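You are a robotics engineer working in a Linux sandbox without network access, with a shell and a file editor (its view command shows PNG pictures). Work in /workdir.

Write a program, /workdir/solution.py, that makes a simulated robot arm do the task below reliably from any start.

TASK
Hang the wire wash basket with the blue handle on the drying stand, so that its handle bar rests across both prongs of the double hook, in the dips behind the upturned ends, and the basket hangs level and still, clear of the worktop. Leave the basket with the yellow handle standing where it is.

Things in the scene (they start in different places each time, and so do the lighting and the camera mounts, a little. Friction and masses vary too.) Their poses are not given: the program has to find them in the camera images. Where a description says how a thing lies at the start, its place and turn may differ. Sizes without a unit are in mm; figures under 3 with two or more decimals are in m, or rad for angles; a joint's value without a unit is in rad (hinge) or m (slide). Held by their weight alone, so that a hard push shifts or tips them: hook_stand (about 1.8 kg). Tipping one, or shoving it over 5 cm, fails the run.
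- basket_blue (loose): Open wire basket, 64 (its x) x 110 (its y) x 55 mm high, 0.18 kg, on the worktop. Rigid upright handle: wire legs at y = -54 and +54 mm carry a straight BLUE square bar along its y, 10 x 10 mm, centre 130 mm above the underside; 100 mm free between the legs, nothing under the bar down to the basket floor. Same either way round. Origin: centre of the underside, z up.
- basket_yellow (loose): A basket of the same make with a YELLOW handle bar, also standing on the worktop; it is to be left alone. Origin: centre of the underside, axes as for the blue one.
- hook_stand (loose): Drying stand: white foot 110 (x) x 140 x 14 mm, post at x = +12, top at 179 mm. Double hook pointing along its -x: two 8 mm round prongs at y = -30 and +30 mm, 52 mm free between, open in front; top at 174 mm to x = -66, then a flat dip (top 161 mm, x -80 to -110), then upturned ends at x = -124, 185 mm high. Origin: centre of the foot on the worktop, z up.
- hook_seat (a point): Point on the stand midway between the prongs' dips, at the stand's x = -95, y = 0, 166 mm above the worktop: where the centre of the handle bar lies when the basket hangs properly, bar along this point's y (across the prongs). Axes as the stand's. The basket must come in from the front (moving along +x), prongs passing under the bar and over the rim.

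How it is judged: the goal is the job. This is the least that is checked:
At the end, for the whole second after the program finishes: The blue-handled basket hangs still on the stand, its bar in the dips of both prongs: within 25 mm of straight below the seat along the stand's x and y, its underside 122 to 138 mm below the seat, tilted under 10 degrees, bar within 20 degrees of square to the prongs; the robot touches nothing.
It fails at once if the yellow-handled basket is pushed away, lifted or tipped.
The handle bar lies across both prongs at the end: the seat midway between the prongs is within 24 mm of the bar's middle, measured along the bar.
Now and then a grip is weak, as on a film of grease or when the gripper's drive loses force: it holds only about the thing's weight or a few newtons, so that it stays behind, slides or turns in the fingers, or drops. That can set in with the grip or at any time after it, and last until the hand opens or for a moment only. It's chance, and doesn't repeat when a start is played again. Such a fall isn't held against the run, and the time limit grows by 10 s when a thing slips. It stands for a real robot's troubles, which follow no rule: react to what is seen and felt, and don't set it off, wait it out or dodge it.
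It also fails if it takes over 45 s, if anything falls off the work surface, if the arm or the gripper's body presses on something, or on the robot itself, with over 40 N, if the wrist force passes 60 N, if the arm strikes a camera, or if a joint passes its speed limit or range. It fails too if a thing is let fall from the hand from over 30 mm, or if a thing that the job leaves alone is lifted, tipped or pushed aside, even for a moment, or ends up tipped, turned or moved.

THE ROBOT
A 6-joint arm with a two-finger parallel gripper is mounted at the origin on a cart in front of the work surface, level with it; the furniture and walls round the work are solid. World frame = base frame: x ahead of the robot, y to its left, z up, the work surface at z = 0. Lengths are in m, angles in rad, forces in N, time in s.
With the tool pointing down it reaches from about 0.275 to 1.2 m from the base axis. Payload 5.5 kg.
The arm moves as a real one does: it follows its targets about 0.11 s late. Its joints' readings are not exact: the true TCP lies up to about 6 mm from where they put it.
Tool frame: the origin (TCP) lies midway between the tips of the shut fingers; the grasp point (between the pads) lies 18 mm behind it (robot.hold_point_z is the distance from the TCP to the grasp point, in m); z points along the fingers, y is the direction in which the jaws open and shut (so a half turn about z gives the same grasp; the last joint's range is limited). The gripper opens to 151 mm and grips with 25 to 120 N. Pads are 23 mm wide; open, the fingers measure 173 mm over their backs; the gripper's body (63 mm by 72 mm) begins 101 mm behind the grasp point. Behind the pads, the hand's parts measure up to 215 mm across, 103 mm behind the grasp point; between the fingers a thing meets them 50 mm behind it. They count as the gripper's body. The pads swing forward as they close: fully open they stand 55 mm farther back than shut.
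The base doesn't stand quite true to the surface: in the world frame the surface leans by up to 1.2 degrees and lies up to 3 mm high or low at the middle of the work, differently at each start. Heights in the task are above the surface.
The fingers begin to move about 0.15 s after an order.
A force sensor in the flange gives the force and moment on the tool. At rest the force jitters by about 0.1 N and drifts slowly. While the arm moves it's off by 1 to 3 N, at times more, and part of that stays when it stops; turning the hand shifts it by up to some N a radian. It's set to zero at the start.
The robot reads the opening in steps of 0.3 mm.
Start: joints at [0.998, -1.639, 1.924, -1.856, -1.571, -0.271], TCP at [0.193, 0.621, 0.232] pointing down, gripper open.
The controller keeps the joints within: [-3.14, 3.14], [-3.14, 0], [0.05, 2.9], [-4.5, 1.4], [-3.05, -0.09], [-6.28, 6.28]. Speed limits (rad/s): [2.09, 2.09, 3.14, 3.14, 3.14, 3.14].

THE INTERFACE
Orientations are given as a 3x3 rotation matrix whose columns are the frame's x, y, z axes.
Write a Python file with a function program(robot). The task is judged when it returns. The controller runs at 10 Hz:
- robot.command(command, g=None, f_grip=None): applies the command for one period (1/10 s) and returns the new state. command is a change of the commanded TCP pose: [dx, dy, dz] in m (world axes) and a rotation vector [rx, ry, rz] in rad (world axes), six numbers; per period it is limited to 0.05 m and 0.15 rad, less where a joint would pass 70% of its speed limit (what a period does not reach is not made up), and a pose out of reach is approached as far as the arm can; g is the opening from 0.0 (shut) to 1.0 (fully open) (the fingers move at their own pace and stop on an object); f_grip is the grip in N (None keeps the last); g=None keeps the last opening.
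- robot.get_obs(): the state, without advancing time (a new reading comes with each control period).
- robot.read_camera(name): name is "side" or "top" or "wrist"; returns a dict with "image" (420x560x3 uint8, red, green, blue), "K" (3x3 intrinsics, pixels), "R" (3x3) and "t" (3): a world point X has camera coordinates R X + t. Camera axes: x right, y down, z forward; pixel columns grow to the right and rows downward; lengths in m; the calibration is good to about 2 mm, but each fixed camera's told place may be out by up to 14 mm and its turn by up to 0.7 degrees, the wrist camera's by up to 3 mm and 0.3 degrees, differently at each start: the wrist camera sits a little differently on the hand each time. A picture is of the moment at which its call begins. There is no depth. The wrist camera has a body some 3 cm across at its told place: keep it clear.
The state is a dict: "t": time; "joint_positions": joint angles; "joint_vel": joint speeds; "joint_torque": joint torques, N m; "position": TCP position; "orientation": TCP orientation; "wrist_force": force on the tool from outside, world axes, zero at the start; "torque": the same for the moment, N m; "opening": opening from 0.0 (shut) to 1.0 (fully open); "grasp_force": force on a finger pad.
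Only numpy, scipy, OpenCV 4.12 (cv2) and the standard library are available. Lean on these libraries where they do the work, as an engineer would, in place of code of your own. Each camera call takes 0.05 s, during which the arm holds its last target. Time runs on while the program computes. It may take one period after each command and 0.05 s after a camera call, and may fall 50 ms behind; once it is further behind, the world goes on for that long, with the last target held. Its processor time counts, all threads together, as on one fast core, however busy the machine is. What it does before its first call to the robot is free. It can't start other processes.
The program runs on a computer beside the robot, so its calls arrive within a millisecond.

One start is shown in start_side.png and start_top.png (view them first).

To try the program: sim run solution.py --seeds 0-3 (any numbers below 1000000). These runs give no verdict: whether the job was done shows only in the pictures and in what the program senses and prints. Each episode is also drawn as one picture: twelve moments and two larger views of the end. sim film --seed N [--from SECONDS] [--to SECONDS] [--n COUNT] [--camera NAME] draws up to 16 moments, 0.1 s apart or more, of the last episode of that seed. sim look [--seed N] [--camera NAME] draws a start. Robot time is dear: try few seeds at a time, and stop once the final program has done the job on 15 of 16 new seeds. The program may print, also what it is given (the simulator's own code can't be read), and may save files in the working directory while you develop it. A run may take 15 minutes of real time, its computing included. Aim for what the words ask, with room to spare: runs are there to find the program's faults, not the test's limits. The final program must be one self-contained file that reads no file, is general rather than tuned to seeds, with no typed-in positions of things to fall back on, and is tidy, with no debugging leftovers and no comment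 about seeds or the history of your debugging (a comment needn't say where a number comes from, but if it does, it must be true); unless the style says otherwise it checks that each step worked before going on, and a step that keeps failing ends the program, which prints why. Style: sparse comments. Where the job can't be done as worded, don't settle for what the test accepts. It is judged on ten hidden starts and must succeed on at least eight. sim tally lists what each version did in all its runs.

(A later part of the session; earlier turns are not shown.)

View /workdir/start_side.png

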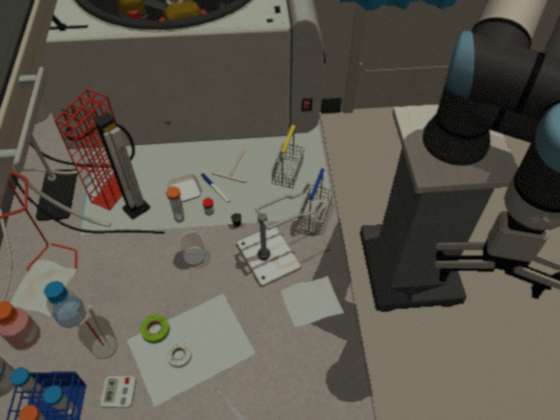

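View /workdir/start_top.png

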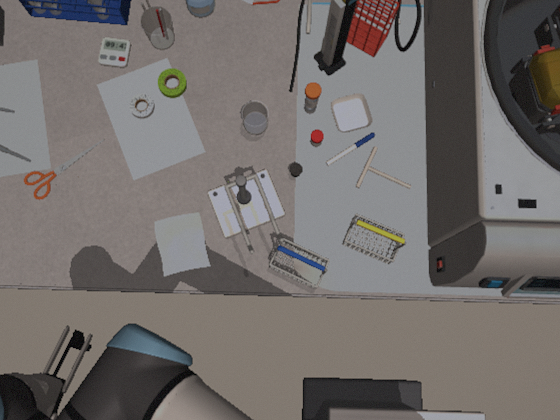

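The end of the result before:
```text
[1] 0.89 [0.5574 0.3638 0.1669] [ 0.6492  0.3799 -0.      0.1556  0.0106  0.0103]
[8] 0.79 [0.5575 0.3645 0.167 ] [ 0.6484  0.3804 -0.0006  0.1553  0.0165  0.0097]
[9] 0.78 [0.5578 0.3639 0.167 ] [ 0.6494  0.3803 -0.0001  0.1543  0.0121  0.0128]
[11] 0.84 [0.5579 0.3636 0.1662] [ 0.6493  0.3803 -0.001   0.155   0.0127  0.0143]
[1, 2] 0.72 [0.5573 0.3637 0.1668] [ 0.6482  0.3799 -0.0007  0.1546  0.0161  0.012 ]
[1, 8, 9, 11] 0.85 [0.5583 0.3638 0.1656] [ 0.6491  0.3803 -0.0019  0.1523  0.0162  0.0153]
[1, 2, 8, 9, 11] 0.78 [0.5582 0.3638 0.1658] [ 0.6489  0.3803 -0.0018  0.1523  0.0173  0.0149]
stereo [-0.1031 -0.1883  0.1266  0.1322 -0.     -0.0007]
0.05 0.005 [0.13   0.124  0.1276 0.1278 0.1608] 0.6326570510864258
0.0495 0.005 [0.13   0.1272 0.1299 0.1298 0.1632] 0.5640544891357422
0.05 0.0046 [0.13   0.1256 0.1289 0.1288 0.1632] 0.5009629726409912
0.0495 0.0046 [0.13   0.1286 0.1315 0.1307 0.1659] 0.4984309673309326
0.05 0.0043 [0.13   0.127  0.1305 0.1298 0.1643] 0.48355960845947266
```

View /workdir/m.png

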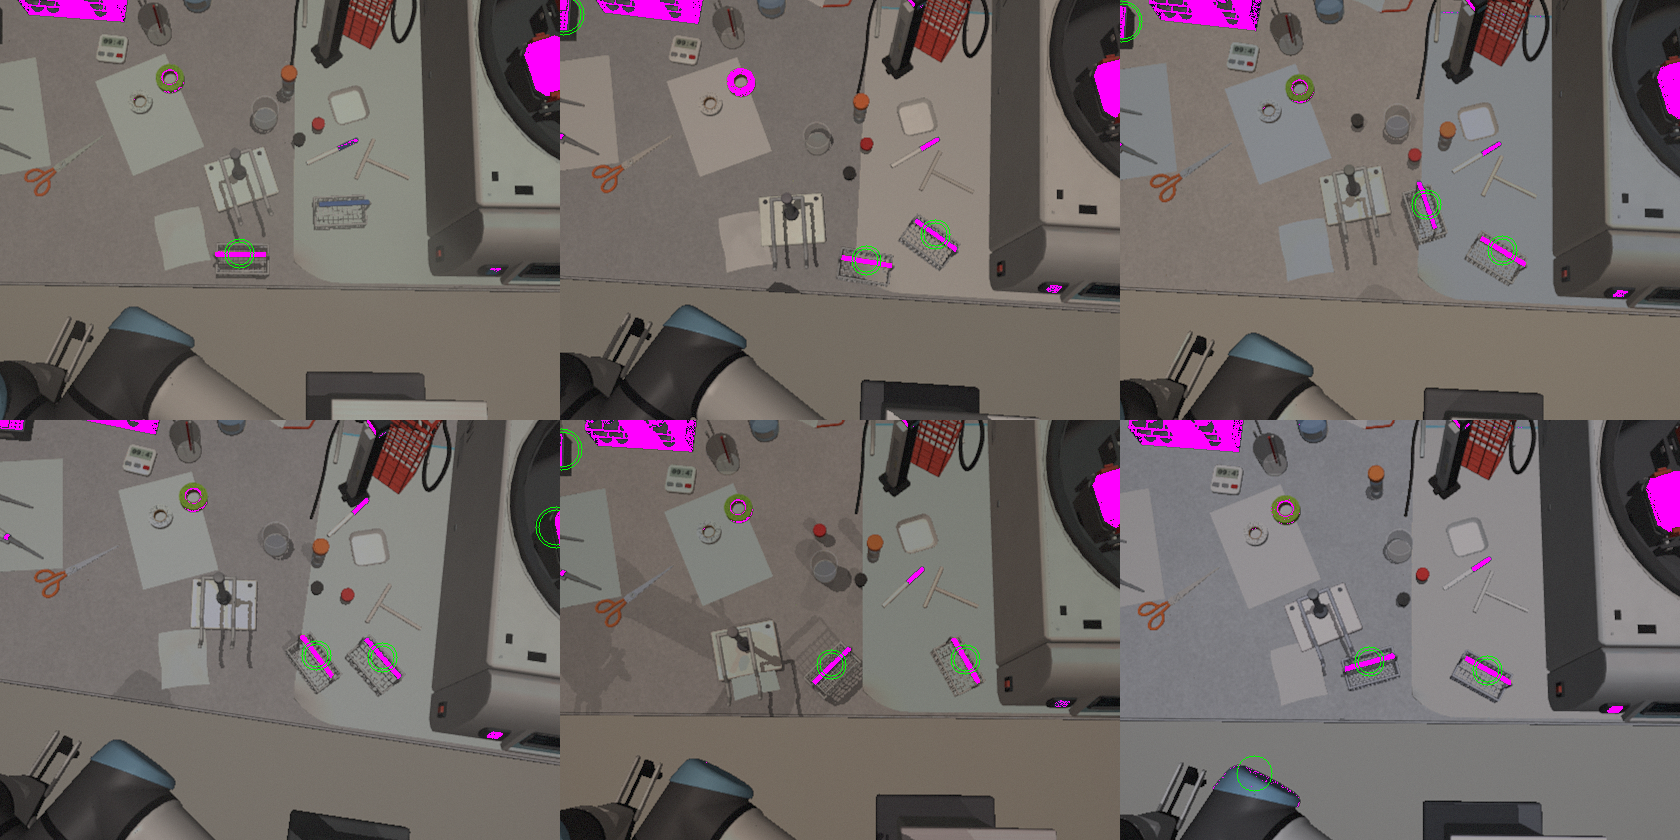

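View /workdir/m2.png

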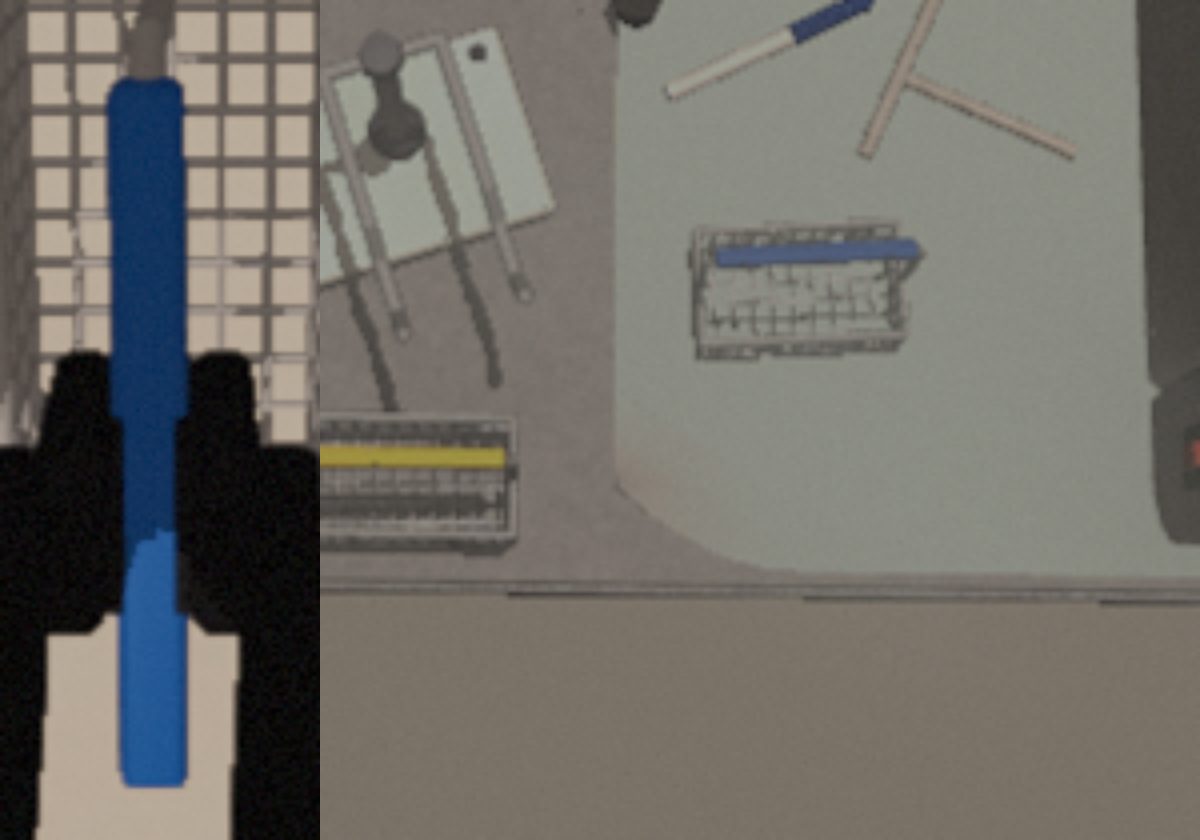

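```bash
cd /workdir; python3 - <<'E'
s=open('base.py').read()
def rep(a,b):
    global s
    assert s.count(a)==1,a
    s=s.replace(a,b)
def between(a,b,new):
    global s
    i=s.index(a); j=s.index(b,i); s=s[:i]+new+s[j:]
rep("BAR_CORNERS = np.array(list(itertools.product((-0.005, 0.005), (-0.05, 0.05), (-0.005, 0.005))))",
    "CUBE = np.array(list(itertools.product((-1, 1), repeat=3)))\nBAR_CORNERS = CUBE * [0.0046, 0.0495, 0.0046]  # as seen, with its rounded edges")
rep('''    """A step went wrong; start again from a fresh look."""
''','''    """A step went wrong; pick the basket up afresh."""


class Upset(Retry):
    """Something fell or was knocked; look at the whole scene again."""


class Slip(Exception):
    """The bar has moved in the fingers."""
''')
rep("(hsv[..., 1] - np.float32(60)) / 90","(hsv[..., 1] - np.float32(45)) / 100")
rep('''def bar_outline(eye):''','''def bar_outline(eye, held=False):''')
rep('''[1:-1]
        n = unit(np.cross(b - a, a - eye))''','''[1:-1]
        if held:
            p = p[np.abs(p[:, 1] + 0.008) > 0.024]
        n = unit(np.cross(b - a, a - eye))''')
between('def search_bar','def align_bar','''def search_bar(view, colour, z, near, reach):
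    """Pose of the strip of this colour that is most like a bar at height z; None if there is none."""
    tint = view.tint(colour)
    bridge = int(0.016 * view.K[0, 0] / (view.eye[2] - z)) | 1
    found = [(np.inf, None)]
    for level, size in itertools.product((0.6, 0.4, 0.2), (1, bridge)):
        mask = cv2.morphologyEx(np.uint8(tint > level), cv2.MORPH_CLOSE, np.ones((size, size), np.uint8))
        for contour in cv2.findContours(mask, cv2.RETR_LIST, cv2.CHAIN_APPROX_NONE)[0]:
            if len(contour) < 30 or not (0 < contour.min() and (contour.max(0) + 1 < mask.shape[::-1]).all()):
                continue
            flat = np.float32(view.on_level(contour[:, 0], z)[:, :2])
            centre, (a, b), angle = cv2.minAreaRect(flat)
            length, width = max(a, b), min(a, b)
            solid = cv2.contourArea(flat) > 0.5 * a * b
            if solid and 0.062 < length < 0.125 and 0.004 < width < 0.022 and np.linalg.norm(centre - near[:2]) < reach:
                yaw = half_turn(np.radians(angle) + (np.pi / 2 if a > b else 0))
                found.append((abs(length - 0.1) + abs(width - 0.01), pose([*centre, z], yaw)))
    return min(found, key=lambda f: f[0])[1]


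''')
between('def fit_bar','# ------------','''def fit_bar(views, colour, guess, sigma=(1, 1, 0.002, 1, 0.002, 0.005), reach=0.03):
    """Refine a bar's pose from the views that show it best; returns it and the share matched."""
    seen = sorted(((*align_bar(view, colour, guess, reach), view) for view in views), key=lambda s: -s[1])
    start, cover, _ = seen[0]
    if cover < 0.25:
        return guess, 0.0
    views = [view for _, c, view in seen if c > 0.8 * cover]
    return fit_outline(views, [-v.tint(colour) for v in views], bar_outline, start, guess, sigma)


def fit_held_bar(view, guess):
    return fit_outline([view], [-view.tint("blue")], lambda eye: bar_outline(eye, True), guess, guess,
                       (0.003, 0.01, 0.008, 0.01, 0.002, 0.03), reaches=(20, 10, 5, 3, 1.5))


''')
rep("AMPLE, LEAST = 0.010, 0.0015","AMPLE, LEAST = 0.0095, 0.0005  # on top of the millimetre by which each shape is padded")
between("        extent = [","        return grasp",'''        width = 0.012 + 0.018 * abs(to_vector(grasp)[5])
        self.boxes = BASKET_BOXES + [(apply(grasp, np.array(centre)), np.maximum(half, [0, width, 0]))
                                     for centre, half in hand_boxes(0.01)[:3]]
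''')
between("        best = (None, -np.inf)\n        for sketch","        if best[1] < self.LEAST",'''        best = (None, -np.inf)
        for sketch in sketches:
            nodes, room = self.improve_entry(sketch)
            if room > best[1] + 0.001:
                best = nodes, room
            if best[1] > self.AMPLE or best[1] > max(self.room(best[0][-1:])[0] - 0.001, 0.005):
                break
''')
open('base.py','w').write(s)
E
cat > ctl.py <<'E'


# ---------------------------------------------------------------- motion

class Arm:
    """Moves the hand frame: origin at the grasp point, y along the pads' width, z up the fingers."""

    def __init__(self, robot):
        self.robot = robot
        self.state = robot.get_obs()
        self.tool = pose([0, 0, -abs(robot.hold_point_z)]) @ TOOL_DOWN
        self.target = self.hand
        self.progress = 0

    @property
    def hand(self):
        T = pose(self.state["position"])
        T[:3, :3] = self.state["orientation"]
        return T @ np.linalg.inv(self.tool)

    @property
    def gap(self):
        return self.state["opening"] * STROKE

    def look(self, camera="wrist"):
        return View(self.robot.read_camera(camera))

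    def step(self, target, gap=None):
        old, new = self.target @ self.tool, target @ self.tool
        turn = Rotation.from_matrix(new[:3, :3] @ old[:3, :3].T).as_rotvec()
        self.state = self.robot.command(np.r_[new[:3, 3] - old[:3, 3], turn],
                                        g=None if gap is None else gap / STROKE, f_grip=GRIP)
        self.target = target

    def wait(self, periods, gap=None):
        for _ in range(periods):
            self.step(self.target, gap)

    def follow(self, path, speed, frame=np.eye(4), offset=np.eye(4), gap=None, watch=None):
        """Run along a dense path, slowing at its corners, and stop if something resists."""
        steps = np.diff(path, axis=0) * np.r_[1, 1, 1, 0.25, 0.25, 0.25][:path.shape[1]] + 1e-9
        ds = np.linalg.norm(steps, axis=1)
        bend = np.linalg.norm(np.diff(unit(steps), axis=0), axis=1)
        v = np.minimum(speed, np.r_[0.01, 0.03 / (bend + 0.01), 0.01])
        s = np.r_[0, np.cumsum(ds)]
        v = np.sqrt((v ** 2 + 2 * ACCELERATION * np.abs(s[:, None] - s)).min(1))
        times = np.r_[0, np.cumsum(2 * ds / (v[1:] + v[:-1]))]
        rest = self.state["wrist_force"]
        for t in np.linspace(0, times[-1], int(times[-1] / 0.1) + 2)[1:]:
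            self.progress = min(np.searchsorted(times, t), len(path) - 2)
            self.step(frame @ to_pose([np.interp(t, times, column) for column in path.T]) @ offset, gap)
            if np.linalg.norm(self.state["wrist_force"] - rest) > 12:
                raise Upset("the hand met something")
            if watch:
                watch()
        self.wait(3)
        # The controller does not make up for what a period did not reach.
        if np.linalg.norm(self.hand[:3, 3] - self.target[:3, 3]) > 0.004:
            self.wait(2)
            self.target = self.hand
            raise Upset("the hand did not get where it was sent")

    def move(self, *targets, speed=0.32, gap=None):
        nodes = np.array([to_vector(T) for T in (self.target, *targets)])
        nodes[:, 3] = np.unwrap(nodes[:, 3])
        self.follow(densify(nodes, 0.003), speed, gap=gap)

    def touch_down(self, depth):
        """Creep down until the load is carried; says whether it was within depth."""
        rest = self.state["wrist_force"][2]
        for _ in range(int(depth / 0.0007)):
            self.step(pose([0, 0, -0.0007]) @ self.target)
            if self.state["wrist_force"][2] - rest > 2.5:
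                self.step(pose([0, 0, 0.0003]) @ self.hand @ np.eye(4))
                return True
        return False

    def let_go(self):
        for _ in range(12):
            self.wait(1, GAP)
            if self.gap > GAP - 0.003:
                return
        raise Failure("the fingers do not open")

    def withdraw(self):
        """Back out along the fingers to above everything that stands nearby."""
        rise = 0.26 - self.target[2, 3]
        if rise > 0.005:
            self.move(self.target @ pose([0, 0, rise / self.target[2, 2]]), speed=0.15)


# ---------------------------------------------------------------- the job

class Job:
    def __init__(self, robot):
        self.arm = Arm(robot)
        self.stand = self.blue = self.yellow = None
        self.grasp = self.silhouette = None
        self.ticks = 0

    def upright(self, T, z=BAR_Z):
        v = to_vector(relative(self.stand, T))
        return self.stand @ pose([v[0], v[1], z], half_turn(v[3]))

    def overview(self):
        """Rough places from the top camera."""
        top = self.arm.look("top")
        middle = top.on_level([top.K[:2, 2]], 0.0)[0]
        self.stand, score = search_stand(top, middle, 0.28, np.radians(np.arange(0, 360, 3)))
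        if score < 0.35:
            raise Failure("the stand is not to be seen")
        self.blue, self.yellow = (search_bar(top, colour, BAR_Z, middle, 0.4) for colour in ("blue", "yellow"))
        if self.blue is None or self.yellow is None:
            raise Failure("a basket is not to be seen")

    def survey(self):
        """Measure the stand and the yellow basket, with the hand turned as it will be at the hook."""
        arm, rough = self.arm, self.stand
        for spot in ([-0.10, -0.02, 0.27], [-0.03, 0.0, 0.29], None):
            if spot is None:
                raise Failure("the stand cannot be measured")
            arm.move(rough @ pose(spot), gap=STROKE)
            view = arm.look()
            turns = to_vector(rough)[3] + np.radians(np.arange(-6, 6.1, 1.5))
            self.stand, share = fit_stand([view], search_stand(view, rough[:3, 3], 0.045, turns)[0])
            if share > 0.55:
                break
        shift = pose(self.stand[:3, 3] - rough[:3, 3])
        self.blue, self.yellow = self.upright(shift @ self.blue), self.upright(shift @ self.yellow)
        views = [view]
        for dx in (-0.04, 0.04):
            x, y = relative(self.stand, self.yellow)[:2, 3]
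            arm.move(self.stand @ pose([x + dx, y + 0.02, 0.27]))
            views.append(arm.look())
            yellow, share = fit_bar(views[-1:], "yellow", self.yellow)
            print("DBG yellow", share, to_vector(relative(self.stand, yellow)))
            if share > 0.5:
                self.yellow = yellow
                return views
        raise Failure("the yellow basket is not standing where it was")

    def find_fallen(self, views):
        """Rough place of the blue bar after a fall."""
        near = self.blue[:3, 3]
        for spot in (None, [0, 0.02, 0.17], [0, -0.10, 0.2], [0, 0.14, 0.2]):
            if spot:
                self.arm.move(self.stand @ pose(relative(self.stand, self.blue)[:3, 3] + spot))
                views = [self.arm.look()]
            for view in views:
                bar = search_bar(view, "blue", BAR_Z, near, 0.25)
                if bar is not None:
                    self.blue = self.upright(bar)
                    return
        raise Failure("the blue basket fell and cannot be found")

    def measure_blue(self):
        """Look at the blue bar from above, with the hand turned as for the grasp."""
        self.arm.move(self.blue @ pose([0, 0.01, 0.135]), gap=0.06)
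        view = self.arm.look()
        fits = []
        for z in (BAR_Z, 0.170, 0.03):
            fits.append(fit_bar([view], "blue", self.upright(self.blue, z), (1, 1, 0.006, 1, 0.002, 0.02), 0.04))
            print("DBG blue", fits[-1][1], to_vector(relative(self.stand, fits[-1][0])))
            if fits[-1][1] > 0.8:
                break
        bar, share = max(fits, key=lambda f: f[1])
        if share < 0.45:
            raise Upset("the blue bar is not where it was expected")
        self.blue = bar

    def is_hung(self):
        """Whether the bar lies level and square in both dips."""
        v = to_vector(relative(self.stand, self.blue))
        return (np.abs(v[:3] - SEAT) < [0.014, 0.018, 0.006]).all() and abs(half_turn(v[3])) < 0.25 and abs(v[5]) < 0.1

    def measure_grasp(self):
        """Where the hand is on the bar, as the wrist camera sees it."""
        view, hand = self.arm.look(), self.arm.hand
        bar, share = fit_held_bar(view, hand @ np.linalg.inv(self.grasp))
        print("DBG held", self.arm.state["t"], share, self.arm.gap, to_vector(relative(bar, hand)))
        if share < 0.4 or not 0.003 < self.arm.gap < 0.014:
            raise Upset("the bar is not in the fingers")
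        outline = np.zeros(view.image.shape[:2], np.uint8)
        cv2.fillConvexPoly(outline, cv2.convexHull(np.int32(view.project(apply(bar, BAR_CORNERS)))), 1)
        self.silhouette = cv2.erode(outline & (view.tint("blue") > 0.3), np.ones((3, 3), np.uint8)) > 0
        change = relative(self.grasp, relative(bar, hand))
        self.grasp = relative(bar, hand)
        return np.linalg.norm(apply(change, BAR_CORNERS) - BAR_CORNERS, axis=1).max()

    def watch_fall(self):
        if self.arm.gap < 0.003:
            raise Upset("the basket fell from the fingers")

    def watch_slip(self):
        self.watch_fall()
        self.ticks += 1
        if self.ticks % 3 == 0 and np.sum(self.arm.look().tint("blue")[self.silhouette] < 0.15) > 30:
            raise Slip

    def carry(self, planner, path, watch):
        speed = np.clip(7 * planner.room(path), 0.04, 0.2)
        self.arm.follow(path, speed, self.stand, self.grasp, watch=watch)

    def set_down(self, bar):
        """Lower the bar to a resting pose by touch, and open the hand."""
        self.arm.move(self.stand @ pose([0, 0, 0.005]) @ to_pose(bar) @ self.grasp, speed=0.05)
        touched = self.arm.touch_down(0.013)
        print("DBG touch", touched, to_vector(relative(self.stand, self.arm.hand @ np.linalg.inv(self.grasp))))
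        self.blue = self.stand @ to_pose(bar)
        self.arm.let_go()

    def plan(self):
        """The grasp, and the bar's way from where it rests to the seat."""
        planner = Planner(relative(self.stand, self.yellow))
        rest = to_vector(relative(self.stand, self.blue))
        on_hook = rest[2] > 0.155 and -0.125 < rest[0] < 0 and abs(rest[1]) < 0.025 and abs(rest[3]) < 0.7
        if abs(rest[5]) > 0.15 or not (on_hook or abs(rest[2] - BAR_Z) < 0.012):
            raise Failure("the blue basket has tipped over or is caught, and cannot be picked up by its bar")
        rest = np.r_[rest[:4], 0]
        self.grasp = planner.choose_grasp(to_pose(rest))
        entry, start = planner.entry(), rest + [0, 0, FIRST_LIFT, 0, 0]
        if on_hook:
            nodes = [start, np.r_[start[:2], 0.203, start[3:]], *entry[-3:]]
        else:
            nodes = [*planner.transfer(start, entry[0]), *entry[1:]]
        print("DBG plan", self.arm.state["t"], to_vector(self.grasp), np.array(nodes), planner.room(densify(nodes, 0.002)).min())
        return planner, rest, densify(nodes[:-1], 0.004), nodes[-1]

    def pick(self, rest, lifted):
        arm = self.arm
        grip = self.stand @ to_pose(rest) @ self.grasp
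        arm.move(grip @ pose([0, 0, 0.1]), grip, speed=0.15, gap=GAP)
        arm.wait(5, 0.0)
        self.measure_grasp()
        arm.move(self.stand @ to_pose(lifted) @ self.grasp)
        if self.measure_grasp() > 0.004:
            arm.move(grip)
            raise Retry("the basket did not come up with the hand")

    def hang(self):
        planner, rest, path, seat = self.plan()
        self.pick(rest, path[0])
        done = 0
        while True:
            try:
                self.carry(planner, path[done:], self.watch_slip)
                break
            except (Slip, Upset) as trouble:
                done += self.arm.progress
                self.blue = self.stand @ to_pose(path[done])
                self.arm.wait(2)
                moved = self.measure_grasp()
                askew = abs(self.grasp[1, 3]) > 0.009 or abs(to_vector(self.grasp)[5]) > 0.35
                self.arm.move(self.stand @ to_pose(path[done]) @ self.grasp, speed=0.1)
                if isinstance(trouble, Upset) or askew or (moved > 0.003 and done < len(path) / 3):
                    self.carry(planner, path[max(done, 1)::-1], self.watch_fall)
                    self.set_down(rest)
                    raise trouble if isinstance(trouble, Upset) else Retry("the basket slid in the fingers")
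        self.blue = self.stand @ to_pose(seat)
        self.measure_grasp()
        self.set_down(seat)
        self.arm.withdraw()

    def run(self):
        self.overview()
        self.survey()
        lost = False
        for attempt in range(ATTEMPTS + 1):
            try:
                if lost:
                    self.find_fallen(self.survey())
                    lost = False
                self.measure_blue()
                if self.is_hung():
                    return
                if attempt < ATTEMPTS:
                    self.hang()
            except Retry as why:
                print(f"Trying again: {why}.")
                lost = isinstance(why, Upset)
                self.arm.let_go()
                self.arm.withdraw()
        raise Failure(f"the basket does not hang after {ATTEMPTS} attempts")


def program(robot):
    try:
        Job(robot).run()
        print("The blue basket hangs in both dips.")
    except (Failure, Retry) as why:
        print(f"Stopped: {why}.")
E
sed -i 's/ @ self.hand @ np.eye(4))/ @ self.hand)/' ctl.py
sed -i 's/^STROKE, GAP, GRIP = .*/&\nACCELERATION, ATTEMPTS = 0.6, 4/' base.py
sed -i 's/    import pickle, os, time/&; np.set_printoptions(precision=4,suppress=True,linewidth=140)/' wrap.py
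cat > t5.py <<'E'
from base import *
import pickle
c=pickle.load(open('d/p1.pkl','rb'))[1]; L=pickle.load(open('lay.pkl','rb'))
for sd in range(10,100):
    v=View(dict(c,image=cv2.imread(f'pics/look_{sd-3}.png')[...,::-1].copy())); m=v.on_level([v.K[:2,2]],0)[0]
    for k,col in enumerate(HUES):
        T=search_bar(v,col,.13,m,.4)
        if T is None or sd not in L or np.linalg.norm((L[sd][2]@L[sd][k])[:3,3]-T[:3,3])>.004 or np.linalg.norm(T[:2,3]-m[:2])>.32: print(sd,col,T is not None and (T[:3,3],np.linalg.norm(T[:2,3]-m[:2])))
E
python3 t5.py; cat base.py ctl.py wrap.py > dev.py; sim run dev.py --seeds 20,14,47
```

```text
71 blue (array([0.54750818, 0.14512762, 0.13      ]), np.float64(0.15509267157637605))
71 yellow (array([0.4522801 , 0.35288042, 0.13      ]), np.float64(0.13482127127644397))
90 blue (array([0.47576863, 0.07124949, 0.13      ]), np.float64(0.24736697113824976))
seed 20: ran (31.88 s, 1.03 s of it while the program computed)
  peaks (forces smoothed over 0.04 s; joint_speed as a share of its limit): {'wrist_N': 9.18, 'joint_speed': 0.31}
  printed:
    DBG yellow 1.0 [-0.1793 -0.0097  0.1298 -0.3709  0.      0.0002]
    DBG blue 1.0 [-0.2289 -0.1946  0.1262  0.0201  0.      0.0021]
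    DBG plan 5.4583 [0. 0. 0. 0. 0. 0.] [[-0.2289 -0.1946  0.1382  0.0201  0.    ]
     [-0.2289 -0.1946  0.34    0.0201  0.    ]
     [-0.1463  0.1173  0.34    0.0869 -0.35  ]
     [-0.1463  0.1173  0.1928  0.0869 -0.35  ]
     [-0.15    0.0649  0.186  -0.016  -0.5782]
     [-0.1135  0.0631  0.2104 -0.304  -0.1951]
     [-0.1317  0.003   0.2124 -0.3835 -0.1481]
     [-0.0827 -0.0005  0.2024 -0.016  -0.1238]
     [-0.09   -0.0023  0.178  -0.0786 -0.    ]
     [-0.09   -0.0023  0.166  -0.0786 -0.    ]] 0.00752476928755641
    DBG held 7.6917 1.0 0.006563693633952255 [0. 0. 0. 0. 0. 0.]
    DBG held 8.3417 0.5 0.009417473474801062 [ 0.  0.  0. -0.  0.  0.]
    DBG held 8.9417 0.16666666666666666 0.0 [ 0.  0.  0. -0.  0.  0.]
    Trying again: the bar is not in the fingers.
    DBG yellow 1.0 [-0.1793 -0.0099  0.13   -0.3704  0.      0.    ]
    DBG blue 1.0 [-0.2287 -0.1945  0.1266  0.02    0.      0.002 ]
    DBG plan 15.6917 [0. 0. 0. 0. 0. 0.] [[-0.2287 -0.1945  0.1386  0.02    0.    ]
     [-0.2287 -0.1945  0.2068  0.02    0.    ]
     [-0.15   -0.1251  0.2068 -0.0004 -0.2988]
     [-0.163  -0.0787  0.1955 -0.0917 -0.4211]
     [-0.1605 -0.0039  0.1863 -0.1549 -0.5765]
     [-0.1185  0.0035  0.2074  0.0027 -0.2232]
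     [-0.0829  0.0003  0.2033 -0.0164 -0.1291]
     [-0.09   -0.0023  0.178  -0.0788 -0.    ]
     [-0.09   -0.0023  0.166  -0.0788 -0.    ]] 0.008181050419807434
    DBG held 17.975 1.0 0.006563693633952255 [0. 0. 0. 0. 0. 0.]
    DBG held 18.625 0.9791666666666666 0.006563693633952255 [ 0.  0.  0.  0.  0. -0.]
    DBG held 25.825 1.0 0.006563693633952255 [ 0.  0.  0.  0.  0. -0.]
    DBG touch True [-0.0896 -0.0021  0.1636 -0.0788 -0.0011  0.0001]
    DBG blue 0.9166666666666666 [-0.0904 -0.0061  0.1339 -0.0759 -0.0001 -0.    ]
    Stopped: there is no free way from the blue basket to the hook.
    d/r18233116.pkl
seed 14: ran (25.98 s, 0.93 s of it while the program computed)
  peaks (forces smoothed over 0.04 s; joint_speed as a share of its limit): {'wrist_N': 6.94, 'joint_speed': 0.43}
  printed:
    DBG yellow 1.0 [-0.1812 -0.0825  0.1315 -0.9721 -0.0001 -0.0004]
    DBG blue 0.9722222222222222 [-0.2483 -0.2104  0.1272  1.2704  0.     -0.002 ]
    DBG plan 6.0333 [0. 0. 0. 0. 0. 0.] [[-0.2483 -0.2104  0.1392  1.2704  0.    ]
     [-0.2483 -0.2104  0.29    1.2704  0.    ]
     [-0.176   0.06    0.29   -0.      0.0001]
     [-0.176   0.06    0.207  -0.      0.0001]
     [-0.1539  0.032   0.2065 -0.0042 -0.2161]
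     [-0.1826  0.0321  0.204  -0.1041 -0.245 ]
     [-0.0816 -0.0084  0.2099  0.1195 -0.3351]
     [-0.0872  0.0031  0.2044  0.008  -0.1068]
     [-0.09    0.0041  0.178   0.0235 -0.    ]
     [-0.09    0.0041  0.166   0.0235 -0.    ]] 0.0026360172778367996
    DBG held 8.575 0.75 0.007134449602122016 [-0.  0. -0.  0.  0.  0.]
    DBG held 9.225 0.75 0.007134449602122016 [-0. -0.  0.  0.  0.  0.]
    DBG held 20.525 1.0 0.007134449602122016 [-0.0011 -0.0013 -0.0043  0.     -0.      0.0031]
    DBG touch True [-0.09    0.0041  0.1672  0.0235 -0.0001 -0.    ]
    DBG blue 0.9444444444444444 [-0.0908 -0.0004  0.1353  0.0206 -0.0001 -0.0026]
    Stopped: there is no free way from the blue basket to the hook.
    d/r18210033.pkl
seed 47: ran (37.03 s, 0.53 s of it while the program computed)
  peaks (forces smoothed over 0.04 s; joint_speed as a share of its limit): {'wrist_N': 7.17, 'joint_speed': 0.43}
  printed:
    DBG yellow 1.0 [-0.1279 -0.2594  0.1287  0.1524  0.      0.0006]
    DBG blue 1.0 [-0.1507 -0.0164  0.1274 -0.8754 -0.      0.002 ]
    DBG plan 6.0417 [ 0.    -0.005  0.     0.     0.     0.24 ] [[-0.1507 -0.0164  0.1394 -0.8754  0.    ]
     [-0.194   0.0086  0.1394 -0.8754  0.    ]
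     [-0.194   0.0086  0.207  -0.8754  0.    ]
     [-0.176   0.      0.207   0.      0.    ]
     [-0.1503  0.0032  0.208   0.0016 -0.002 ]
     [-0.1247  0.0042  0.2097 -0.0021  0.0021]
     [-0.098   0.0027  0.2073 -0.0082  0.0056]
     [-0.09    0.0057  0.178  -0.0034  0.    ]
     [-0.09    0.0057  0.166  -0.0034  0.    ]] 0.003554578870534897
    DBG held 8.6833 0.7291666666666666 0.006563693633952255 [-0.    -0.005  0.     0.     0.     0.24 ]
    DBG held 9.3333 1.0 0.006563693633952255 [-0.0003 -0.0059  0.0006 -0.0023  0.      0.2392]
    DBG held 14.5833 1.0 0.006563693633952255 [-0.0003 -0.0059  0.0006 -0.0023  0.      0.2392]
    DBG touch True [-0.0899  0.0057  0.1624 -0.0034 -0.0002  0.0001]
    DBG blue 0.9166666666666666 [-0.0898  0.0003  0.1334 -0.0094  0.      0.0001]
    DBG plan 19.3333 [0. 0. 0. 0. 0. 0.] [[-0.0898  0.0003  0.1454 -0.0094  0.    ]
     [-0.1698  0.0003  0.1454 -0.0094  0.    ]
     [-0.1698  0.0003  0.207  -0.0094  0.    ]
     [-0.176   0.      0.207   0.      0.    ]
     [-0.15    0.      0.207   0.      0.    ]
     [-0.125   0.      0.207   0.      0.    ]
     [-0.1     0.      0.203   0.      0.    ]
     [-0.095   0.      0.178   0.      0.    ]
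     [-0.095   0.      0.166   0.      0.    ]] 0.0025957650505006313
    DBG held 21.65 0.5416666666666666 0.0 [0. 0. 0. 0. 0. 0.]
    Trying again: the bar is not in the fingers.
    DBG yellow 1.0 [-0.1281 -0.26    0.1287  0.1529 -0.      0.0006]
    DBG blue 0.9166666666666666 [-0.0895  0.0003  0.1347 -0.0078 -0.0002 -0.0001]
    DBG plan 27.6 [0. 0. 0. 0. 0. 0.] [[-0.0895  0.0003  0.1467 -0.0078  0.    ]
     [-0.1695  0.0003  0.1467 -0.0078  0.    ]
     [-0.1695  0.0003  0.207  -0.0078  0.    ]
     [-0.176   0.      0.207   0.      0.    ]
     [-0.15    0.      0.207   0.      0.    ]
     [-0.125   0.      0.207   0.      0.    ]
     [-0.1     0.      0.203   0.      0.    ]
     [-0.095   0.      0.178   0.      0.    ]
     [-0.095   0.      0.166   0.      0.    ]] 0.0012849443592131138
    DBG held 29.6417 0.3541666666666667 0.00028537798408488066 [ 0.  0.  0.  0.  0. -0.]
    Trying again: the bar is not in the fingers.
    DBG yellow 1.0 [-0.128  -0.2583  0.1287  0.1512  0.      0.0006]
    DBG blue 0.7916666666666666 [-0.0884  0.0021  0.1336 -0.0111 -0.0001  0.    ]
    DBG blue 1.0 [-0.0882  0.006   0.1629 -0.0146 -0.0001  0.0065]
    The blue basket hangs in both dips.
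    d/r18324659.pkl
seed 14 drawn, picture: /workdir/pics/film_7_14.png
seed 20 drawn, picture: /workdir/pics/film_7_20.png
seed 47 drawn, picture: /workdir/pics/film_7_47.png
3 run
```

```bash
cd /workdir; python3 - <<'E'
s=open('base.py').read()
def rep(a,b):
    global s
    assert s.count(a)==1,a
    s=s.replace(a,b)
def between(a,b,new):
    global s
    i=s.index(a); j=s.index(b,i); s=s[:i]+new+s[j:]
between("        def residuals(x):\n            g = gaps","    return prior @",'''        def residuals(change):
            g = gaps(x + change)
            return np.r_[g / (1 + (3 * g / reach) ** 2) ** 0.4, (x + change) / sigma]

        x = x + least_squares(residuals, np.zeros(6), x_scale=[0.01] * 3 + [0.1] * 3, max_nfev=6).x
''')
between("    def improve_entry","    def entry",'''    def improve_entry(self, sketch):
        """Bend a sketched way on to the hook for room. Its first and last legs stay vertical."""
        sketch = np.array(sketch, float)
        count = len(sketch)
        source = np.r_[0, np.arange(count), count - 1]
        rise = np.zeros((count + 2, 5))
        rise[0, 2], rise[-2, 2] = 0.085, HOVER
        along = np.linspace(0, count + 1, 10 * (count + 1) + 1)
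        blend = np.maximum(1 - np.abs(along[:, None] - np.arange(count + 2)), 0)
        weights = blend @ np.eye(count)[source]
        play = np.tile([0.04, 0.05, 0.016, 0.35, 0.35], (count, 1))
        play[-1] = [0.006, 0.010, 1e-7, 0.1, 1e-7]
        stiffness = np.tile([3, 3, 8, 0.7, 0.4], (count, 1))
        stiffness[-1] = [25, 15, 1, 4, 1]
        smoothing = np.kron(np.diff(np.eye(count), axis=0), np.diag([25, 20, 25, 3, 2]))
        springs = np.vstack([np.diag(stiffness.ravel()), smoothing])

        def crowding(path):
            stand, yellow = self.gaps(path)
            return 2 * np.c_[np.maximum(1 - stand / 0.013, 0), np.maximum(1 - yellow / 0.016, 0)] ** 2

        def nodes(x):
            return (sketch + x.reshape(count, 5))[source] + rise

        def residuals(x):
            return np.r_[crowding(blend @ nodes(x)).ravel(), springs @ x]

        def jacobian(x):
            path = blend @ nodes(x)
            here = crowding(path)
            near = here.max(1) >= min(here.max(), 0.02)
            slopes = np.zeros(here.shape + (5,))
            for k, h in enumerate((2e-4, 2e-4, 2e-4, 2e-3, 2e-3)):
                slopes[near, :, k] = (crowding(path[near] + h * np.eye(5)[k]) - here[near]) / h
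            return np.vstack([np.einsum("sbk,sn->sbnk", slopes, weights).reshape(-1, count * 5), springs])

        x = least_squares(residuals, np.zeros(count * 5), jacobian, bounds=(-play.ravel(), play.ravel()),
                          x_scale=np.tile([0.01, 0.01, 0.01, 0.1, 0.1], count), ftol=1e-3, max_nfev=30).x
        return nodes(x)[1:], self.room(densify(nodes(x), 0.002)).min()

''')
between("        end = [[-0.100","        best = (None, -np.inf)\n        for sketch",'''        end = [[-0.100, 0, 0.200, 0, 0], [*SEAT, 0, 0]]
        sketches = [[[x, 0, PASS_Z, 0, 0] for x in (-0.176, -0.157, -0.138, -0.119)] + end]
        for side, x, tilt in ((0.06, -0.176, 0.0), (0.125, -0.152, -0.3), (-0.125, -0.152, -0.3)):
            sketches.append([[x, side, PASS_Z, 0, tilt], [-0.150, 0.55 * side, 0.202, 0, -0.3],
                             [-0.148, 0.08 * side, 0.201, 0, -0.35], [-0.132, 0, 0.202, 0, -0.3],
                             [-0.116, 0, 0.202, 0, -0.15]] + end)
''')
open('base.py','w').write(s)
E
cat > t3.py <<'E'
from base import *
import pickle,time,os,sys
np.set_printoptions(precision=3,suppress=True,linewidth=170)
L=pickle.load(open('lay.pkl','rb'))
L[120]=(pose([-.2289,-.1946,.13],.02),pose([-.1793,-.0097,.13],-.371),0)
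L[114]=(pose([-.2483,-.2104,.13],1.27),pose([-.1812,-.0825,.1315],-.972),0)
for sd,(b,y,T) in L.items():
  t=time.time(); P=Planner(y); q=to_vector(b)[:5]; q[3]=half_turn(q[3]); b=to_pose(q); msg=''
  try:
    g=P.choose_grasp(b); msg+=f'g{to_vector(g)[[1,5]]}'; e=P.entry(); r=P.room(densify(e,.002)).min()*1e3; msg+=f' entry{e[0]} seat{e[-1][[0,1,3]]} {r:.1f}/{P.room(e[-1:])[0]*1e3:.1f} L{travel(e[1:],e[:-1]).sum():.2f} t{time.time()-t:.1f}'
    n=P.transfer(q+[0,0,FIRST_LIFT,0,0],e[0]); msg+=f' n{len(n)} z{n[:,2].max():.2f} {P.room(densify(n,.002)).min()*1e3:.1f} t{time.time()-t:.1f}'
    if r>11.9: continue
  except Failure as f: msg+=str(f)
  print(sd,to_vector(y)[[0,1,3]],msg)
  if sd>100: print(e)
E
OMP_NUM_THREADS=1 python3 t3.py; python3 - <<'E'
import pickle,numpy as np
np.set_printoptions(precision=3,suppress=True)
for f,a,b in (('d/r18233116.pkl',7,9.2),('d/r18210033.pkl',8,20.5)):
  print(f)
  for o in pickle.load(open(f,'rb'))['obs'][::1 if a==7 else 6]:
    if a<o['t']<b: print(round(o['t'],2),o['position'],o['wrist_force'],round(o['opening']*151,1),round(o['grasp_force'],1))
E
```

```text
14 [-0.18  -0.088 -0.97 ] g[0. 0.] entry[-0.176  0.024  0.214 -0.176  0.054] seat[-0.089  0.002  0.039] 6.1/11.1 L0.21 t1.6 n4 z0.29 17.5 t2.4
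19 [-0.17  -0.096 -0.502] g[0. 0.] entry[-0.195  0.07   0.193  0.191 -0.142] seat[-0.089  0.006 -0.034] 7.7/7.7 L0.36 t1.0 n5 z0.29 9.4 t2.1
20 [-0.184 -0.015 -0.372] g[0. 0.] entry[-0.167 -0.122  0.196 -0.101 -0.47 ] seat[-0.089 -0.001 -0.056] 9.3/12.0 L0.30 t2.5 n4 z0.20 19.2 t2.6
21 [-0.135 -0.059 -0.137] g[0. 0.]the yellow basket leaves no room to hang the blue one
22 [-0.171 -0.098 -1.108] g[0. 0.] entry[-0.174  0.001  0.208  0.042  0.002] seat[-0.089  0.002  0.1  ] 8.3/10.6 L0.14 t1.6 n5 z0.29 8.6 t2.5
23 [-0.196 -0.267 -0.345] g[0.   0.12] entry[-0.173  0.     0.207 -0.002  0.004] seat[-0.09   0.    -0.005] 10.6/10.6 L0.11 t0.3 n4 z0.21 12.2 t0.3
26 [-0.155 -0.112 -0.238] g[0. 0.] entry[-0.175  0.02   0.213 -0.217  0.024] seat[-0.089  0.003 -0.1  ] 8.5/9.4 L0.16 t0.5 n5 z0.29 12.0 t1.3
32 [-0.176 -0.098 -0.361] g[0. 0.] entry[-0.192  0.059  0.196  0.133 -0.147] seat[-0.089  0.005 -0.1  ] 7.9/7.9 L0.32 t0.8 n5 z0.29 10.0 t1.3
34 [-0.191 -0.065 -0.515] g[0. 0.] entry[-0.194  0.074  0.195  0.117 -0.156] seat[-0.089  0.     0.029] 9.9/12.0 L0.31 t1.0 n5 z0.29 9.3 t1.4
39 [-0.161 -0.11  -0.154] g[0. 0.] entry[-0.174  0.022  0.213 -0.218  0.02 ] seat[-0.089  0.004 -0.099] 8.6/8.7 L0.17 t0.3 n4 z0.29 10.1 t1.0
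41 [-0.157 -0.107  0.001] g[0. 0.] entry[-0.169  0.026  0.214 -0.287  0.074] seat[-0.089  0.003  0.1  ] 6.9/6.9 L0.22 t0.3 n5 z0.29 10.9 t0.8
45 [-0.136  0.065 -0.123] g[0. 0.]the yellow basket leaves no room to hang the blue one
47 [-0.13  -0.266  0.136] g[-0.005  0.24 ] entry[-0.172  0.004  0.209 -0.007  0.011] seat[-0.089  0.005 -0.001] 6.3/6.3 L0.12 t0.3 n4 z0.21 3.7 t0.4
48 [-0.176 -0.107 -1.182] g[0. 0.] entry[-0.174  0.001  0.207  0.021 -0.003] seat[-0.09   0.001  0.031] 10.9/12.0 L0.12 t0.3 n5 z0.29 11.8 t0.7
55 [-0.191 -0.031 -0.294] g[0. 0.] entry[-0.18   0.104  0.195  0.134 -0.304] seat[-0.096  0.     0.007] 10.6/12.0 L0.31 t0.8 n4 z0.34 20.9 t1.0
57 [-0.152 -0.009 -0.105] g[0. 0.]the yellow basket leaves no room to hang the blue one
59 [-0.169 -0.052  0.104] g[0. 0.] entry[-0.187  0.093  0.2    0.141 -0.191] seat[-0.09   0.001  0.034] 10.7/12.0 L0.31 t0.7 n4 z0.34 11.7 t1.2
61 [-0.136  0.048 -0.044] g[0. 0.]the yellow basket leaves no room to hang the blue one
64 [-0.158 -0.11  -0.286] g[0. 0.] entry[-0.174  0.021  0.214 -0.248  0.042] seat[-0.089  0.003 -0.1  ] 8.2/9.4 L0.17 t1.2 n5 z0.29 11.9 t1.7
66 [-0.188 -0.081 -0.776] g[0. 0.] entry[-0.194  0.068  0.195  0.186 -0.139] seat[-0.089  0.004 -0.   ] 10.0/10.0 L0.33 t0.7 n4 z0.29 9.6 t1.3
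74 [-0.132 -0.039 -0.017] g[0. 0.]the yellow basket leaves no room to hang the blue one
76 [-0.129 -0.13  -0.76 ] g[0. 0.] entry[-0.173  0.002  0.207 -0.005  0.001] seat[-0.091  0.002 -0.01 ] 10.8/10.8 L0.11 t0.2 n5 z0.21 21.0 t0.2
78 [-0.252 -0.268 -0.902] g[0.   0.12] entry[-0.173  0.     0.207 -0.002  0.004] seat[-0.09   0.    -0.005] 10.6/10.6 L0.11 t0.2 n4 z0.21 15.9 t0.3
84 [-0.188 -0.052 -0.678] g[0. 0.] entry[-0.193  0.086  0.193  0.255 -0.269] seat[-0.089  0.002  0.1  ] 8.3/8.9 L0.33 t0.7 n4 z0.34 11.7 t1.3
87 [-0.155 -0.11  -1.234] g[0. 0.] entry[-0.172  0.003  0.209 -0.048  0.024] seat[-0.089  0.004 -0.08 ] 9.0/9.0 L0.12 t0.2 n5 z0.29 11.8 t0.7
90 [-0.2   -0.061 -0.159] g[0. 0.] entry[-0.182  0.08   0.206  0.025 -0.059] seat[-0.097  0.     0.001] 11.1/11.8 L0.26 t0.7 n4 z0.29 13.7 t1.4
91 [-0.131 -0.055  0.027] g[0. 0.]the yellow basket leaves no room to hang the blue one
94 [-0.145 -0.096 -0.04 ] g[0. 0.]the yellow basket leaves no room to hang the blue one
99 [-0.205 -0.091 -1.023] g[0. 0.] entry[-0.176  0.012  0.21  -0.074 -0.019] seat[-0.094  0.    -0.016] 10.4/11.7 L0.14 t0.4 n4 z0.29 11.9 t1.1
120 [-0.179 -0.01  -0.371] g[0. 0.] entry[-0.167 -0.121  0.196 -0.131 -0.478] seat[-0.089 -0.002 -0.1  ] 8.3/9.7 L0.31 t1.2 n4 z0.20 20.6 t1.2
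[[-0.167 -0.121  0.196 -0.131 -0.478]
 [-0.166 -0.065  0.19  -0.139 -0.49 ]
 [-0.16  -0.006  0.188 -0.146 -0.544]
 [-0.142  0.004  0.197 -0.121 -0.408]
 [-0.121  0.001  0.204 -0.108 -0.256]
 [-0.096 -0.     0.202 -0.108 -0.132]
 [-0.089 -0.002  0.178 -0.1   -0.   ]
 [-0.089 -0.002  0.166 -0.1   -0.   ]]
114 [-0.181 -0.083 -0.972] g[0. 0.] entry[-0.173  0.03   0.213 -0.216  0.047] seat[-0.089  0.004  0.006] 3.6/10.3 L0.24 t1.0 n4 z0.29 14.9 t1.4
[[-0.173  0.03   0.213 -0.216  0.047]
 [-0.155  0.032  0.214 -0.231  0.053]
 [-0.14   0.021  0.218 -0.288  0.078]
 [-0.085  0.     0.213 -0.322 -0.178]
 [-0.08   0.002  0.203 -0.15  -0.094]
 [-0.089  0.004  0.178  0.006 -0.   ]
 [-0.089  0.004  0.166  0.006 -0.   ]]
d/r18233116.pkl
7.09 [0.456 0.132 0.112] [-2.469 -0.902  0.201] 34.0 0.0
7.19 [0.456 0.132 0.112] [-2.619 -0.903  0.531] 34.0 0.0
7.29 [0.456 0.132 0.112] [-2.472 -0.932  0.736] 34.0 0.0
7.39 [0.456 0.132 0.112] [-2.472 -1.017  0.441] 27.7 0.0
7.49 [0.456 0.132 0.112] [-2.526 -1.089  0.423] 11.7 0.0
7.59 [0.456 0.132 0.112] [-2.529 -1.084  4.081] 6.6 60.7
7.69 [0.456 0.132 0.112] [-2.207 -1.082  4.432] 6.6 60.7
7.84 [0.456 0.132 0.112] [-2.009 -0.205 -1.415] 9.4 9.6
7.94 [0.456 0.132 0.115] [-2.077 -0.962 -1.231] 9.4 8.4
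8.04 [0.456 0.132 0.12 ] [-1.841 -0.117  0.048] 9.4 7.2
8.14 [0.456 0.132 0.123] [-1.459 -0.411  0.893] 9.4 6.5
8.24 [0.456 0.132 0.124] [-1.405 -0.543 -0.446] 9.4 7.8
8.34 [0.456 0.132 0.124] [-1.938 -0.675 -0.101] 9.4 8.4
8.49 [0.456 0.132 0.124] [-1.912 -0.28  -1.494] 9.4 8.3
8.59 [0.455 0.132 0.129] [-2.741 -0.843 -1.762] 9.4 8.4
8.69 [0.455 0.132 0.138] [-2.57  -1.806 -1.557] 8.0 0.0
8.84 [0.456 0.133 0.153] [-2.174 -0.856  1.54 ] 0.0 0.0
8.94 [0.456 0.133 0.154] [-2.379 -1.208  0.397] 0.0 0.0
9.09 [0.456 0.133 0.154] [-2.146 -1.38  -0.083] 0.0 0.0
9.19 [0.456 0.133 0.154] [-2.146 -1.24   0.164] 6.3 0.0
d/r18210033.pkl
8.18 [0.506 0.081 0.107] [0.648 0.424 0.305] 34.0 0.0
8.82 [0.506 0.081 0.11 ] [ 0.318  0.534 -2.781] 7.1 59.9
9.47 [0.505 0.081 0.124] [ 1.137  0.871 -3.207] 7.1 59.9
10.18 [0.505 0.082 0.228] [ 0.728  0.343 -3.127] 7.1 59.9
10.88 [0.503 0.099 0.27 ] [ 1.152  0.573 -2.063] 7.1 59.9
11.57 [0.493 0.168 0.269] [ 1.619  0.436 -2.228] 7.1 60.0
12.28 [0.484 0.229 0.269] [ 0.437 -0.222 -2.397] 7.1 60.0
12.97 [0.476 0.291 0.268] [ 0.358  0.682 -2.324] 7.1 60.0
13.68 [0.469 0.34  0.268] [ 0.845 -0.687 -2.54 ] 7.1 60.0
14.38 [0.466 0.359 0.244] [ 0.792  0.395 -2.667] 7.1 60.0
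15.07 [0.468 0.357 0.185] [ 0.747 -0.026 -2.574] 7.1 60.0
15.78 [0.5   0.343 0.185] [ 0.626 -0.343 -2.292] 7.1 60.0
16.48 [0.48  0.332 0.183] [-0.926 -0.025 -2.595] 7.1 60.1
17.18 [0.518 0.333 0.185] [ 0.486  0.31  -2.19 ] 7.1 60.1
17.88 [0.539 0.334 0.187] [-0.65  -0.08  -2.403] 7.1 60.1
18.57 [0.578 0.335 0.189] [-0.015  0.602 -2.835] 7.1 60.1
19.27 [0.578 0.338 0.186] [ 0.864  0.223 -2.369] 7.1 60.1
19.98 [0.57  0.341 0.17 ] [ 0.065 -0.07  -1.599] 7.1 60.0
```

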